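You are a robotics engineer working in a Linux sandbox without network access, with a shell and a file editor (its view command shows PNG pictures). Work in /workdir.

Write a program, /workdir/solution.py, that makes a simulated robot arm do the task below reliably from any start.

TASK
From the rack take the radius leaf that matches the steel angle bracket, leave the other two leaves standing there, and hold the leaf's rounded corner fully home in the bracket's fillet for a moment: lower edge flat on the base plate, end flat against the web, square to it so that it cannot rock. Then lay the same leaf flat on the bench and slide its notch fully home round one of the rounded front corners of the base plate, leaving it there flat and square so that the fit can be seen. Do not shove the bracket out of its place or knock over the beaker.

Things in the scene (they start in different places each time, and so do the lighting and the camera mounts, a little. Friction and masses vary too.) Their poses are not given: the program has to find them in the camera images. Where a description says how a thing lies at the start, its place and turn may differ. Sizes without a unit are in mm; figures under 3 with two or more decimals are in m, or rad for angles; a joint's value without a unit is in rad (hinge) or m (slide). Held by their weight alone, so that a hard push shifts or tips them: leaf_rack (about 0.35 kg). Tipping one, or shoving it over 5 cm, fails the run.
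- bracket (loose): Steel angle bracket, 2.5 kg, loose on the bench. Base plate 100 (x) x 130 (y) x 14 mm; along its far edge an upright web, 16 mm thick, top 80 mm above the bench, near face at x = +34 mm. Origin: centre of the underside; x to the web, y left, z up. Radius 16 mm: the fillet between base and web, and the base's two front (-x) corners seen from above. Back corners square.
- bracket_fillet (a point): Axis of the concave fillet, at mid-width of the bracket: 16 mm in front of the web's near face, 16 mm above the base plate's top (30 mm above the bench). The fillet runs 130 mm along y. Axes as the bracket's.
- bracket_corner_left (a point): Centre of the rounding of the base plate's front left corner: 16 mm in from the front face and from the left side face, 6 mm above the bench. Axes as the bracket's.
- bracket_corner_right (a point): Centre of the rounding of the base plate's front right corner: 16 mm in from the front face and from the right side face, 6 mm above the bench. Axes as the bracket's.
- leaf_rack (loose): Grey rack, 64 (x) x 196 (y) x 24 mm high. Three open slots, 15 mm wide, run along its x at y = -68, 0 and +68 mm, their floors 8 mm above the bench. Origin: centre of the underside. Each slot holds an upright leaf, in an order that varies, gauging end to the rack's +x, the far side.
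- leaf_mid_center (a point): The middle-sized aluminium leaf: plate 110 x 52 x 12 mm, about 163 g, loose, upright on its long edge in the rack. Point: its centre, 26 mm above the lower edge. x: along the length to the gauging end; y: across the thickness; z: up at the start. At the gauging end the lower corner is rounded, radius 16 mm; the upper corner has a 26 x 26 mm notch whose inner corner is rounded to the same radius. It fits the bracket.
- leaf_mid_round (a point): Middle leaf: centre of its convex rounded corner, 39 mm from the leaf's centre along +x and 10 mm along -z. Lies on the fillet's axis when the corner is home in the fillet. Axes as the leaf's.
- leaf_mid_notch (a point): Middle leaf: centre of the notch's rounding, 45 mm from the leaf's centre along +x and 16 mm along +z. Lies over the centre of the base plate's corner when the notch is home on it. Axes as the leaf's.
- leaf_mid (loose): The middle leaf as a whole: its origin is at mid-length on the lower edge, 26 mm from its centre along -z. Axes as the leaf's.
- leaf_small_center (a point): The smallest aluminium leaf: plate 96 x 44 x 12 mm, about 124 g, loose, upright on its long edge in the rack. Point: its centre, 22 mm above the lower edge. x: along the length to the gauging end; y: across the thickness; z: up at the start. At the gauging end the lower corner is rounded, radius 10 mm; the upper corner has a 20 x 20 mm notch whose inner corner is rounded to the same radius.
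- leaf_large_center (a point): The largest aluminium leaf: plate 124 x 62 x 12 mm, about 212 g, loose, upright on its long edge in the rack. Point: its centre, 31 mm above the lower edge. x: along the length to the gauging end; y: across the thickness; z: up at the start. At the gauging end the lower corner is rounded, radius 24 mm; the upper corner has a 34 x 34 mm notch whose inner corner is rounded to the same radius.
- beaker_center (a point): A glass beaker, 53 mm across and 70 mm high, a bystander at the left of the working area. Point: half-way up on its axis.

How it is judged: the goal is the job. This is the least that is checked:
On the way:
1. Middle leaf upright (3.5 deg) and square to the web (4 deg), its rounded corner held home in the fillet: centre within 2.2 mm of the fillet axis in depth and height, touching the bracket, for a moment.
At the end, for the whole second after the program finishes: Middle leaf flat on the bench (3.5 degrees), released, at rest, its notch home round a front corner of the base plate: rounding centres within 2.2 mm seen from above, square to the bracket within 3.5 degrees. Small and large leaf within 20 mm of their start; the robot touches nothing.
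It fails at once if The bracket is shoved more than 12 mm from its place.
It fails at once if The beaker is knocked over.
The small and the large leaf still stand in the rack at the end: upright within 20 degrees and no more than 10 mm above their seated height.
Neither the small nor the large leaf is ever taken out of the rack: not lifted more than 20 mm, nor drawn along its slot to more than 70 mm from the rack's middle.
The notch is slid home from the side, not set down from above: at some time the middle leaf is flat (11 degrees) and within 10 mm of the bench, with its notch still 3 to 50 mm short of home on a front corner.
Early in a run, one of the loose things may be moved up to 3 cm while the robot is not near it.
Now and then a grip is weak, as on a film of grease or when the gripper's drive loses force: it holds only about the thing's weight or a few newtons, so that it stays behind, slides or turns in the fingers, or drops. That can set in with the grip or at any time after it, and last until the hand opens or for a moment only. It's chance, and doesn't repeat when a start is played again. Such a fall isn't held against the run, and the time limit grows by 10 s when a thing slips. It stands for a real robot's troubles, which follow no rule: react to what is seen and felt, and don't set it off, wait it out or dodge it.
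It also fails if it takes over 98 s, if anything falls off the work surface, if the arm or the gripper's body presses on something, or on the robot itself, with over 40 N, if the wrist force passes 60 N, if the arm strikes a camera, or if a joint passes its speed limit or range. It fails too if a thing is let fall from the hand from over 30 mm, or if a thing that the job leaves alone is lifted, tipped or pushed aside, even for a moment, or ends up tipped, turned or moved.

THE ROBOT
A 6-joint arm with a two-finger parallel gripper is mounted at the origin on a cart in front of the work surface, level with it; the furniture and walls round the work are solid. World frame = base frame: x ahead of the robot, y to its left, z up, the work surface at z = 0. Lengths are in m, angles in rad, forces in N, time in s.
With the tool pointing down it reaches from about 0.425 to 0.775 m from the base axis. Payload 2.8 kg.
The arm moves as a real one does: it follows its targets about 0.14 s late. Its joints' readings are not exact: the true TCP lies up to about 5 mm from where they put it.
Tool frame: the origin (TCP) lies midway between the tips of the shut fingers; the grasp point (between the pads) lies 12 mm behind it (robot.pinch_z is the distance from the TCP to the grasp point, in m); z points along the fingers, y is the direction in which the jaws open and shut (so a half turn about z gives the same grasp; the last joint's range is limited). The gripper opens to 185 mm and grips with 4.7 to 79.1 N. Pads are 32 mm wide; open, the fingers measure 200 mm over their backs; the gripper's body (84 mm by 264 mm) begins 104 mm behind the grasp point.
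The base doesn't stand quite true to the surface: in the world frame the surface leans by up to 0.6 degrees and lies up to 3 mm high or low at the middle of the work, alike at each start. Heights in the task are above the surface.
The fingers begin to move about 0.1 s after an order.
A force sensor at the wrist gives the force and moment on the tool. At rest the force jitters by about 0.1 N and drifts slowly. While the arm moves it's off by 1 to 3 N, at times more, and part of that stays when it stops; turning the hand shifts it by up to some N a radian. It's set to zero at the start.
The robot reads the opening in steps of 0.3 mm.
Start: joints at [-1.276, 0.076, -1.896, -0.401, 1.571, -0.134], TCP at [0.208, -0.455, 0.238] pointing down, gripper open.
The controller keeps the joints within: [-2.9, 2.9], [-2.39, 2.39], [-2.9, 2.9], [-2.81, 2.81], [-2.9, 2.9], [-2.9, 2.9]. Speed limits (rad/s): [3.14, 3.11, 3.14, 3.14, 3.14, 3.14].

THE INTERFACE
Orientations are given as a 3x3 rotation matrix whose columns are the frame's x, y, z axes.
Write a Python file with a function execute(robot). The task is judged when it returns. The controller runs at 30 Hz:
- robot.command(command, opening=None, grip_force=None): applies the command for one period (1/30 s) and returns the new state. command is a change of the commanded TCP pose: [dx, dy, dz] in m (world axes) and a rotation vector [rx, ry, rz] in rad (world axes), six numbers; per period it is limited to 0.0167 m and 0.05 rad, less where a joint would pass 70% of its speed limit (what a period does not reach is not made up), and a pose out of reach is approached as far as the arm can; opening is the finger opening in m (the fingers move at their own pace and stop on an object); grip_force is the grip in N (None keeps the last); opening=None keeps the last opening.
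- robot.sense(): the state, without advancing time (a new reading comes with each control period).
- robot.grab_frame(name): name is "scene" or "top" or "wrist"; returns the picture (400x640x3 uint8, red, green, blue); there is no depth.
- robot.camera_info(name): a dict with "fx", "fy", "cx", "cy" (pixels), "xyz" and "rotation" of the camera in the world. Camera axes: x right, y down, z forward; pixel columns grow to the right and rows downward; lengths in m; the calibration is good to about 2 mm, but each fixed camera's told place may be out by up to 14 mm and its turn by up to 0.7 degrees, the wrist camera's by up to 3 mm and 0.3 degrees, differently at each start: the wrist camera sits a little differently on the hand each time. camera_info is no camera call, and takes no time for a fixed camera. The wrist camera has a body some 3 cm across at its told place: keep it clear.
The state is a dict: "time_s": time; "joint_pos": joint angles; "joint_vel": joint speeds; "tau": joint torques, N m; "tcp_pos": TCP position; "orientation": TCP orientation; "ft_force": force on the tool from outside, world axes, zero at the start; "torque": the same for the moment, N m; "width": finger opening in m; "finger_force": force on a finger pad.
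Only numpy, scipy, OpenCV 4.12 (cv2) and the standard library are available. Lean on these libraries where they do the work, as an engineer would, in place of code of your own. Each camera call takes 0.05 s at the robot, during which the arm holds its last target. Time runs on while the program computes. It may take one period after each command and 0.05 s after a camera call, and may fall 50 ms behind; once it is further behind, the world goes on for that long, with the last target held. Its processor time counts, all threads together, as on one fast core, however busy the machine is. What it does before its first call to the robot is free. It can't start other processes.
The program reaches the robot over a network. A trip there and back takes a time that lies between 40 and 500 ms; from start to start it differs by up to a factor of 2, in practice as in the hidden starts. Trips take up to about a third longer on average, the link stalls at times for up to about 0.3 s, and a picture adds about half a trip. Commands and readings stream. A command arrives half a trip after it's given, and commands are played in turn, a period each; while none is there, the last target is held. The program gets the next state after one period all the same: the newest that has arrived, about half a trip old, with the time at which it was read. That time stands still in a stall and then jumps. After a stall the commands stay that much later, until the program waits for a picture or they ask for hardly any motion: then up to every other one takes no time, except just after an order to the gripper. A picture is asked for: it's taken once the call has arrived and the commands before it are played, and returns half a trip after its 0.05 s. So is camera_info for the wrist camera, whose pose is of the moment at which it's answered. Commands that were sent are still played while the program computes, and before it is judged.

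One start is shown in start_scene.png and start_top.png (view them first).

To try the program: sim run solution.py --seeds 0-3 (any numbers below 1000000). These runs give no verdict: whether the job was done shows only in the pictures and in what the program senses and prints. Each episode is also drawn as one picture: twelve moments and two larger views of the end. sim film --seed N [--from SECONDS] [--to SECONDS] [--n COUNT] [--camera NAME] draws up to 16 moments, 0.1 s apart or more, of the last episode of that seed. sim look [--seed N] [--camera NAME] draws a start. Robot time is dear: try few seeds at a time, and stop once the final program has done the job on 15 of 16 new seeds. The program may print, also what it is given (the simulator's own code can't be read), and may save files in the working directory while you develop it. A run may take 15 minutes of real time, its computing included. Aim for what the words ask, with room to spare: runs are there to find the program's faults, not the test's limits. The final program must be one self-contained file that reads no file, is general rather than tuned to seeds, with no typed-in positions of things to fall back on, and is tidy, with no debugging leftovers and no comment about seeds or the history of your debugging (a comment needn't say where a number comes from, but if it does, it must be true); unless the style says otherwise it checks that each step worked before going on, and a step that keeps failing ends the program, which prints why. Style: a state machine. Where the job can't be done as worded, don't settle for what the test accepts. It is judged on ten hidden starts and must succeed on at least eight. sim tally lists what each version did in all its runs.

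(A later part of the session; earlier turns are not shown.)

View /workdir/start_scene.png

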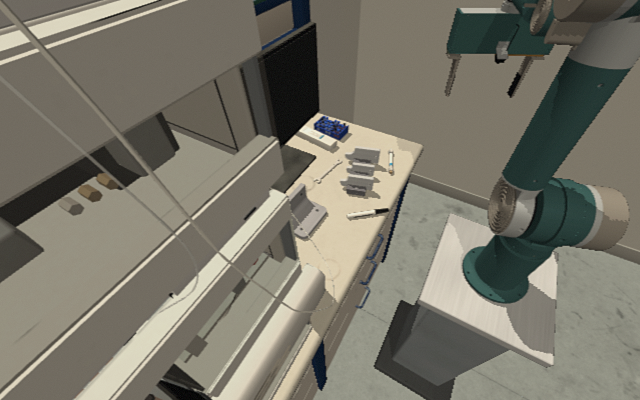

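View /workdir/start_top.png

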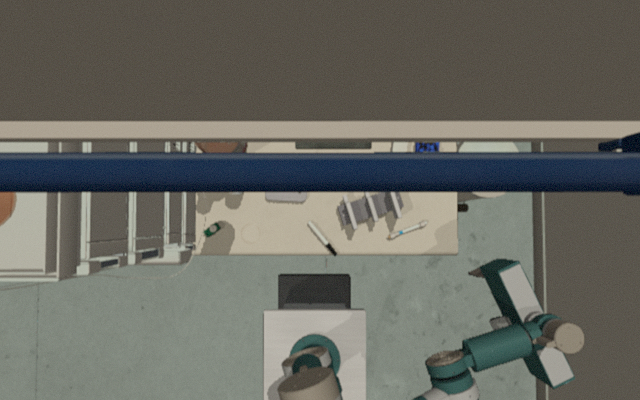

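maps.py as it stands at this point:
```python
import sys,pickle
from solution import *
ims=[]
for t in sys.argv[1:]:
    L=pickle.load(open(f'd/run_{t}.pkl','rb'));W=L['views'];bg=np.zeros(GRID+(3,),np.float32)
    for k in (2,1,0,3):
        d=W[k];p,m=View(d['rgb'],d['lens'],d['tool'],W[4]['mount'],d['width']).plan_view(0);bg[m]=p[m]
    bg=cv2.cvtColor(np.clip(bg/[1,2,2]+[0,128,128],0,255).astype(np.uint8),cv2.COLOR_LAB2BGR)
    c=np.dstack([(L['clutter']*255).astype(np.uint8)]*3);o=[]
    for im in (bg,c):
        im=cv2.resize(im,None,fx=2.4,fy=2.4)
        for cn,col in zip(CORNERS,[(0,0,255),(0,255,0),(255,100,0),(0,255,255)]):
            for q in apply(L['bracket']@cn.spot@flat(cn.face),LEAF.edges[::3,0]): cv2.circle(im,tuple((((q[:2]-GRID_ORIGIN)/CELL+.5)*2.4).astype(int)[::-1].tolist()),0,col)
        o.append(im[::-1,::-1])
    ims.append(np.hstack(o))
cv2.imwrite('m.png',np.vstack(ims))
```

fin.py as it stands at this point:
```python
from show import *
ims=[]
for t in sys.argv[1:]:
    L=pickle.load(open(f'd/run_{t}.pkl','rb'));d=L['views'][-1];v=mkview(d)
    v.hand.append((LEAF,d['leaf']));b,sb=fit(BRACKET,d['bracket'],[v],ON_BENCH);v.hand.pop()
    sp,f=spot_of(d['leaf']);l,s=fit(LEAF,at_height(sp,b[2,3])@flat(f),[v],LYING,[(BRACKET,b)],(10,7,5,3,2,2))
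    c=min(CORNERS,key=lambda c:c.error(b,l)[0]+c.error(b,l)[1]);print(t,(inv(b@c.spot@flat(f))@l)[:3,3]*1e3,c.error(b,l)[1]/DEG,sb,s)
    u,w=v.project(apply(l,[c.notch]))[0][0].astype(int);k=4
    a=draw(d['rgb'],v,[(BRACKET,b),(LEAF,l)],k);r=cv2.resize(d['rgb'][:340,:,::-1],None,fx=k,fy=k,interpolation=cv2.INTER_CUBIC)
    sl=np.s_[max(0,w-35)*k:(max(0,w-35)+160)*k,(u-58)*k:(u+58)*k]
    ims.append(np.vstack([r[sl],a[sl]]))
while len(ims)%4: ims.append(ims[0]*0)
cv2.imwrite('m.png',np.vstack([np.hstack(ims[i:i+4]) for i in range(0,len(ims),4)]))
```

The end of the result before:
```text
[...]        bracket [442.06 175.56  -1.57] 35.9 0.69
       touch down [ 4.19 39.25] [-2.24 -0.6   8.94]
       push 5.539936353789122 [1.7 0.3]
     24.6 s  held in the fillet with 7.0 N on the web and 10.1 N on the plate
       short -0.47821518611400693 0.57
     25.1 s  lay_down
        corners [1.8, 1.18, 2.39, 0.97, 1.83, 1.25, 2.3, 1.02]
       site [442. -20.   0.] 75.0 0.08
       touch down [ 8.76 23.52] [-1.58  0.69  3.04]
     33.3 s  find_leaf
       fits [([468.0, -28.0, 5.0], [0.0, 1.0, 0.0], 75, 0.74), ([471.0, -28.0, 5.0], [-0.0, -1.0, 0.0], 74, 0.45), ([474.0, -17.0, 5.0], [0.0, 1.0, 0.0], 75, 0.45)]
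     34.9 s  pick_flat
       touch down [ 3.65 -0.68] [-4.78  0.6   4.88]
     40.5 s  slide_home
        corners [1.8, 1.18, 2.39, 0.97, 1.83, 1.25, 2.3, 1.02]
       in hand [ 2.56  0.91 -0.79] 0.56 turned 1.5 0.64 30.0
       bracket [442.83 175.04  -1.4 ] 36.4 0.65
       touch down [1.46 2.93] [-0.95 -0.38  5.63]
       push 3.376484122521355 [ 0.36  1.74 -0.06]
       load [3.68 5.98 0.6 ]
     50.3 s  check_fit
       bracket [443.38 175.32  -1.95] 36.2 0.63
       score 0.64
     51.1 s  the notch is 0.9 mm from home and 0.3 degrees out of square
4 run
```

```bash
cd /workdir && python3 maps.py 411153 389978 && cp m.png m2.png && python3 fin.py 397259 377753 389978 411153; ls -t pics | head
```

View /workdir/m2.png

View /workdir/m.png

```text
397259 [-0.3  -0.04  0.96] 0.8607720142745989 0.902660591461094 0.7078080032215341
377753 [-0.08 -0.01  0.31] 0.25277537459615845 0.811760916550681 0.6654981671573793
389978 [0.26 0.06 1.27] 0.00387897808462864 0.7330681785175561 0.7351129494464828
411153 [-0.51  0.06 -0.7 ] 0.4446578842212564 0.7198484370241337 0.6984965797542528
film_45_20.png
film_45_19.png
film_45_18.png
film_45_17.png
film_41_15.png
film_40_15.png
film_40_12.png
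part_5_12.png
part_4_12.png
part_3_12.png
```

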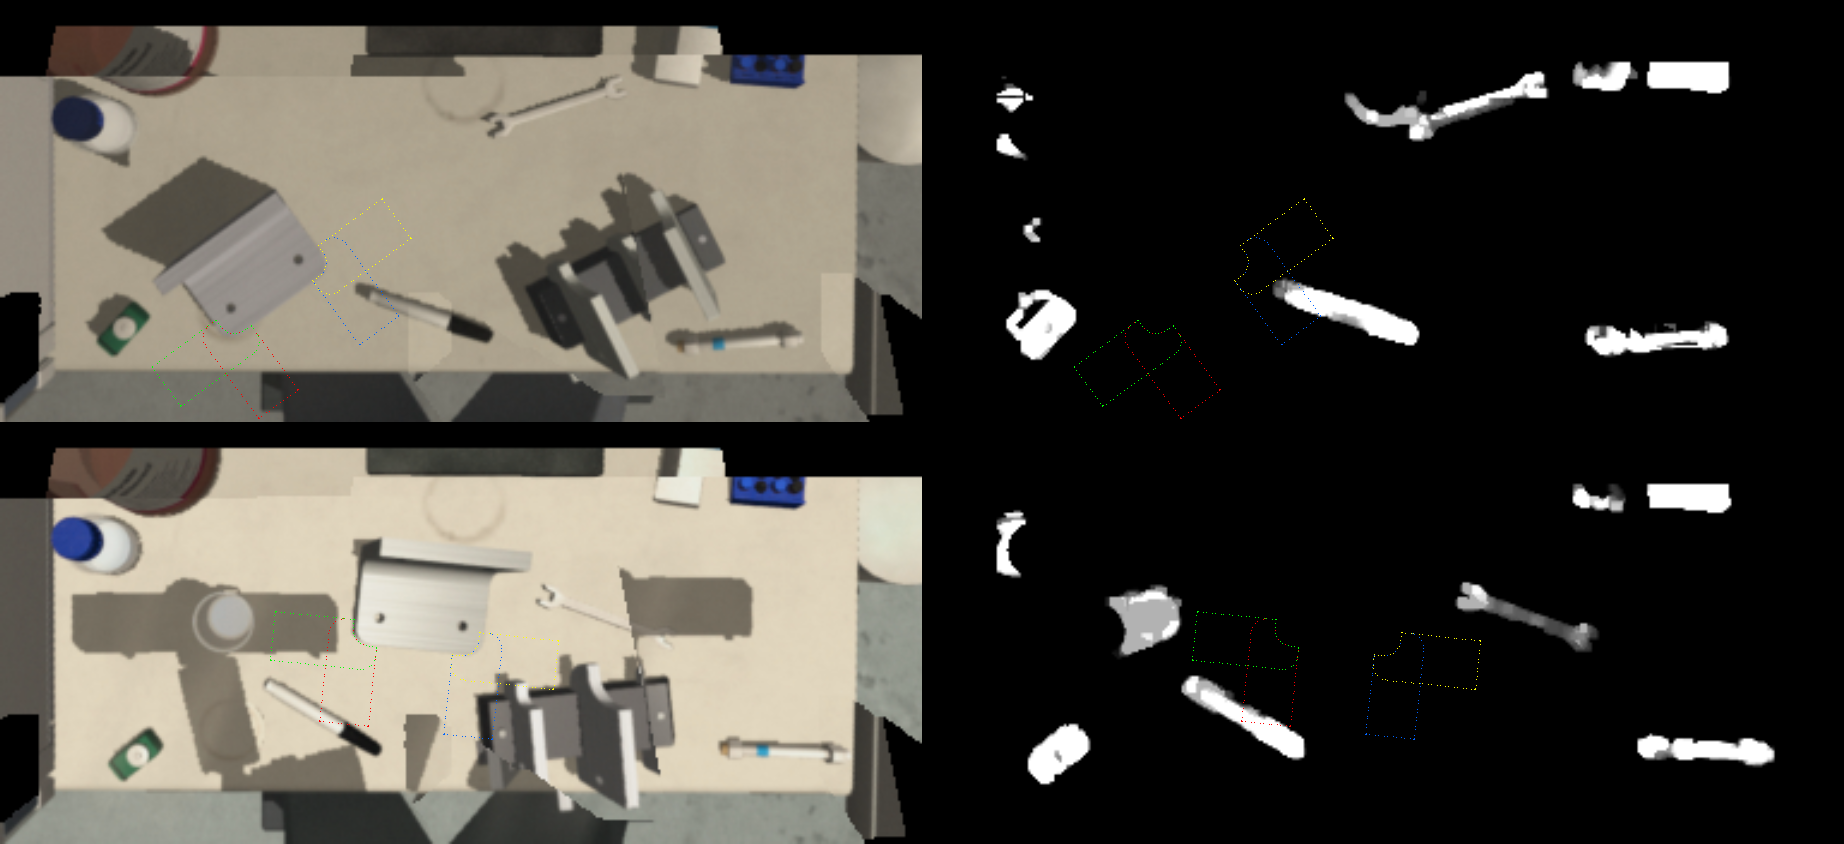

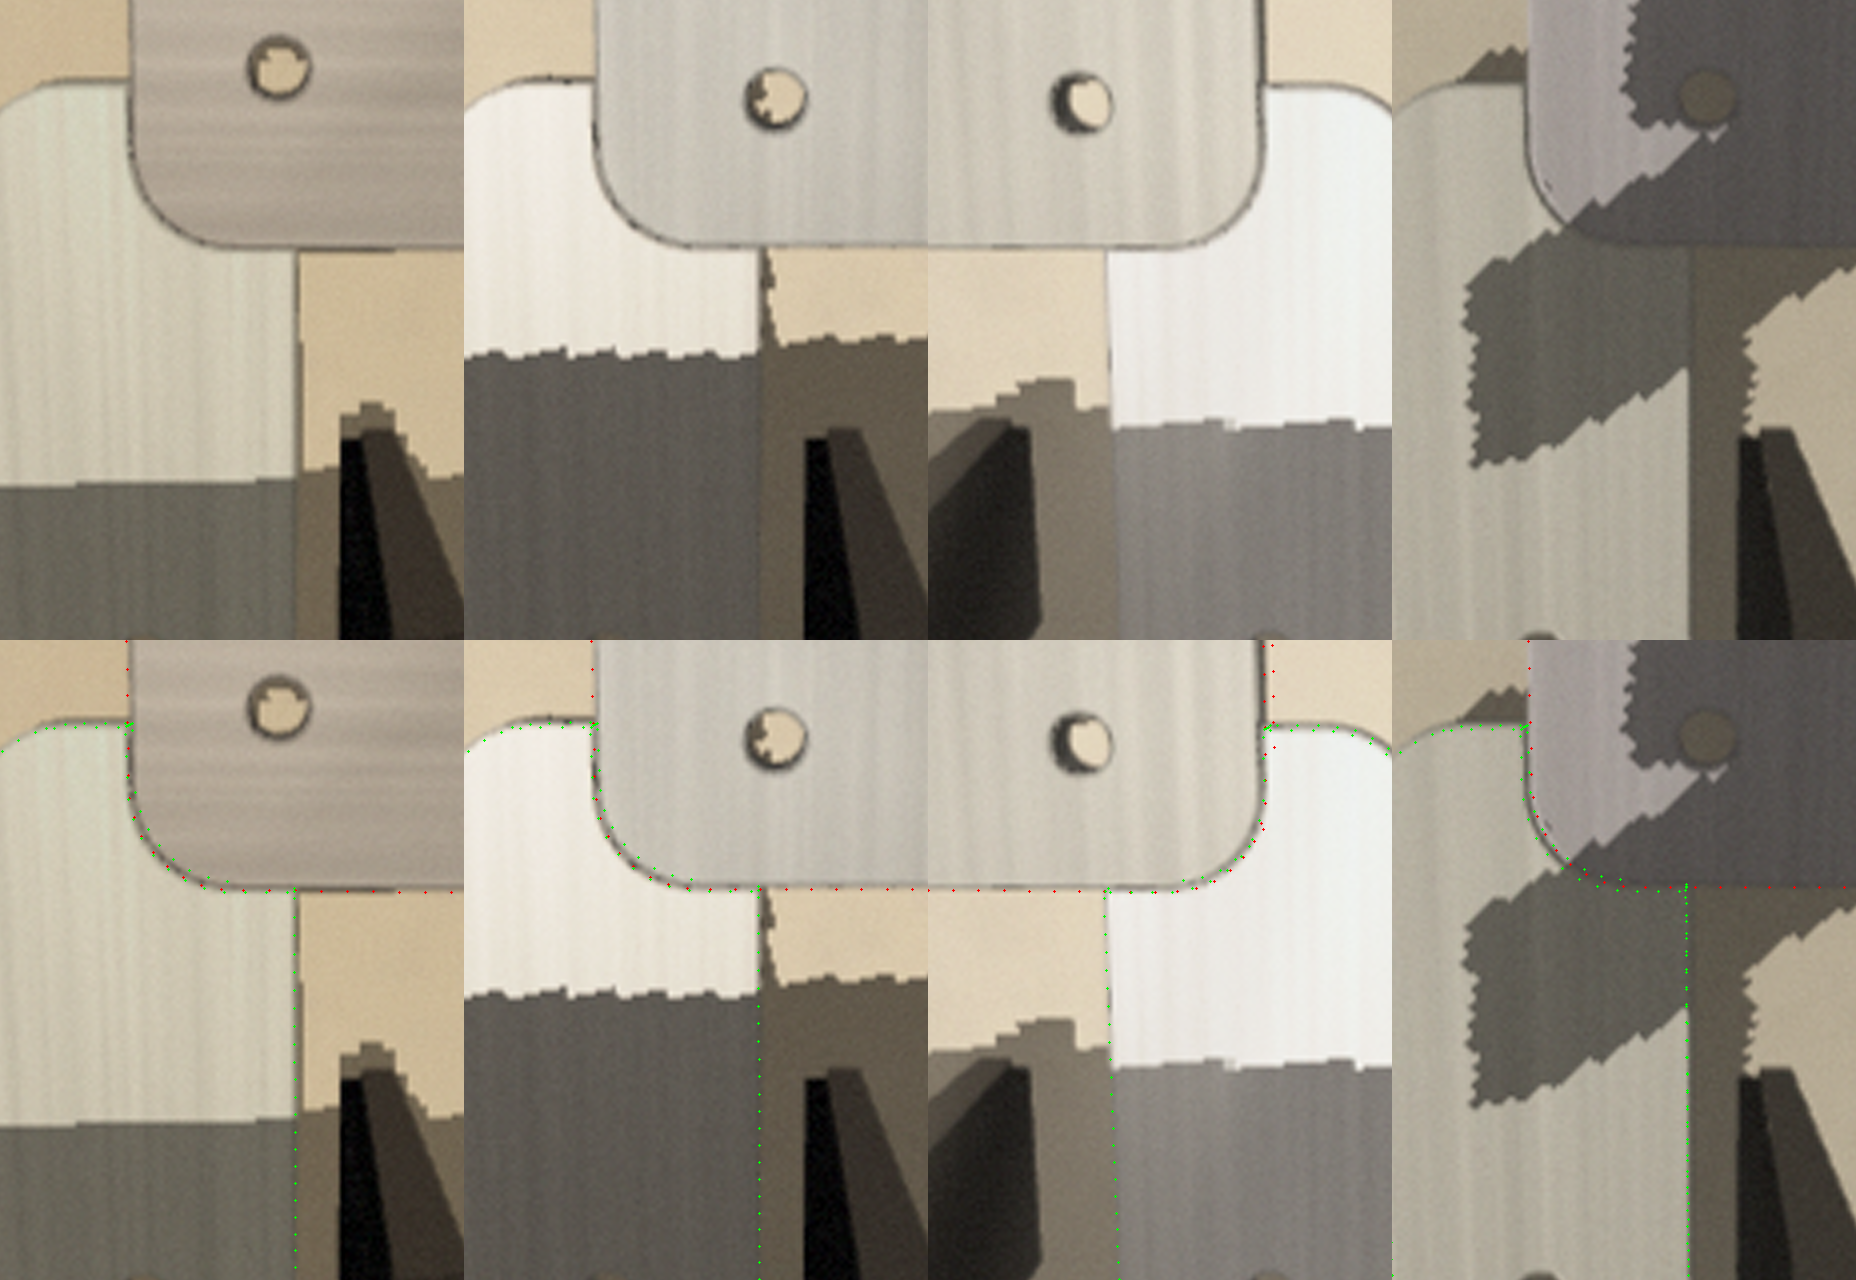

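```bash
cd /workdir && sim film --seed 20 --from 40 --to 52 --n 6 --camera top; sim film --seed 20 --from 42 --to 52 --n 6 --camera wrist; sim look --seed 20 --camera top
```

View /workdir/pics/film_45_20.png

```text
picture: /workdir/pics/part_6_20.png
picture: /workdir/pics/part_7_20.png
picture: /workdir/pics/look_25.png
```

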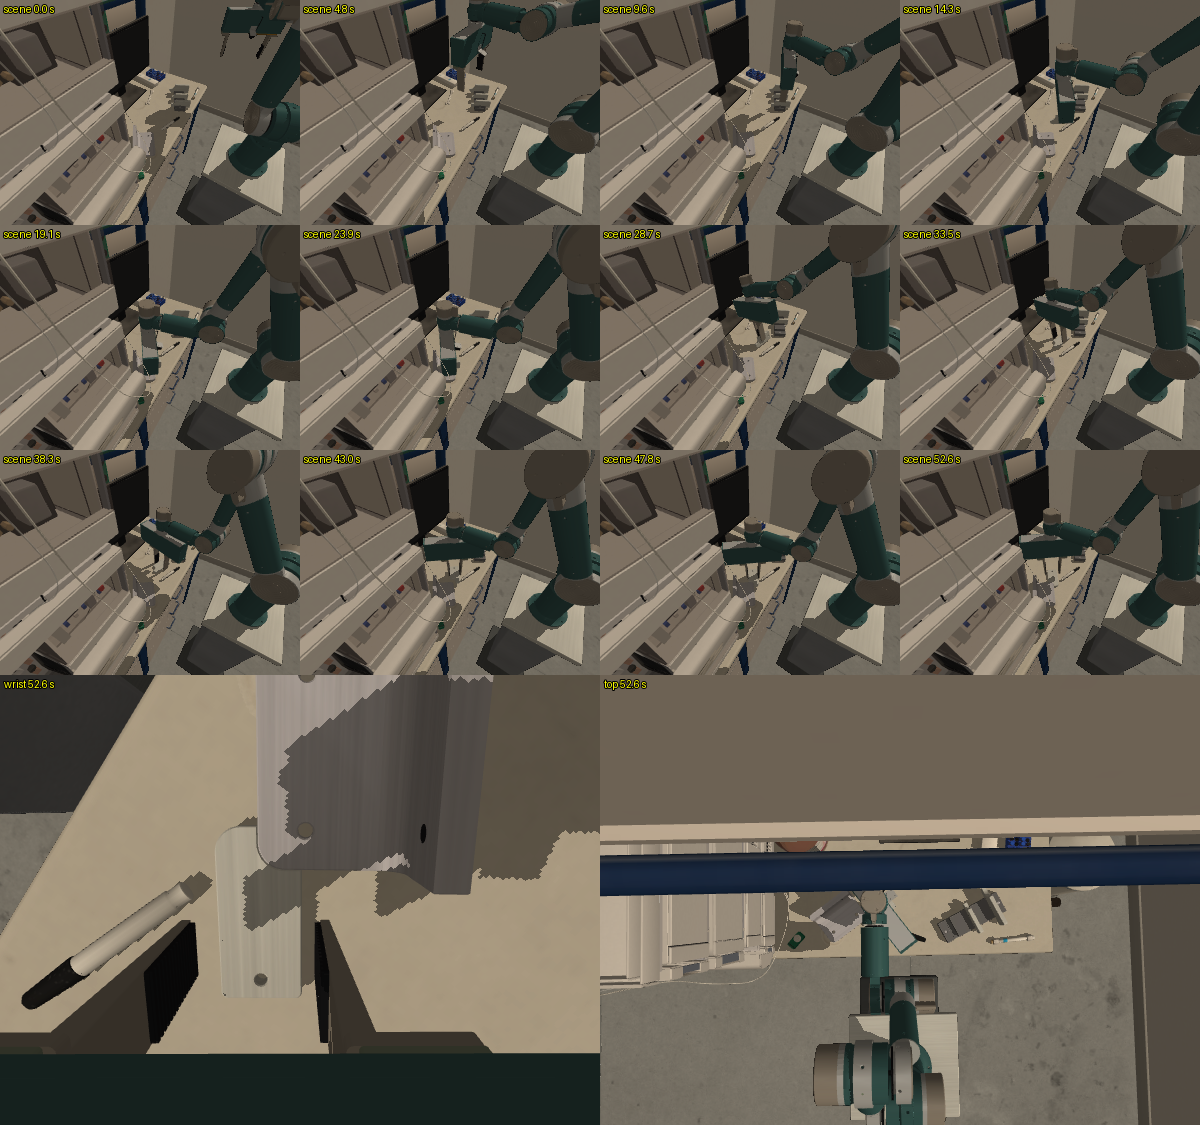

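View /workdir/pics/part_7_20.png

View /workdir/pics/look_25.png

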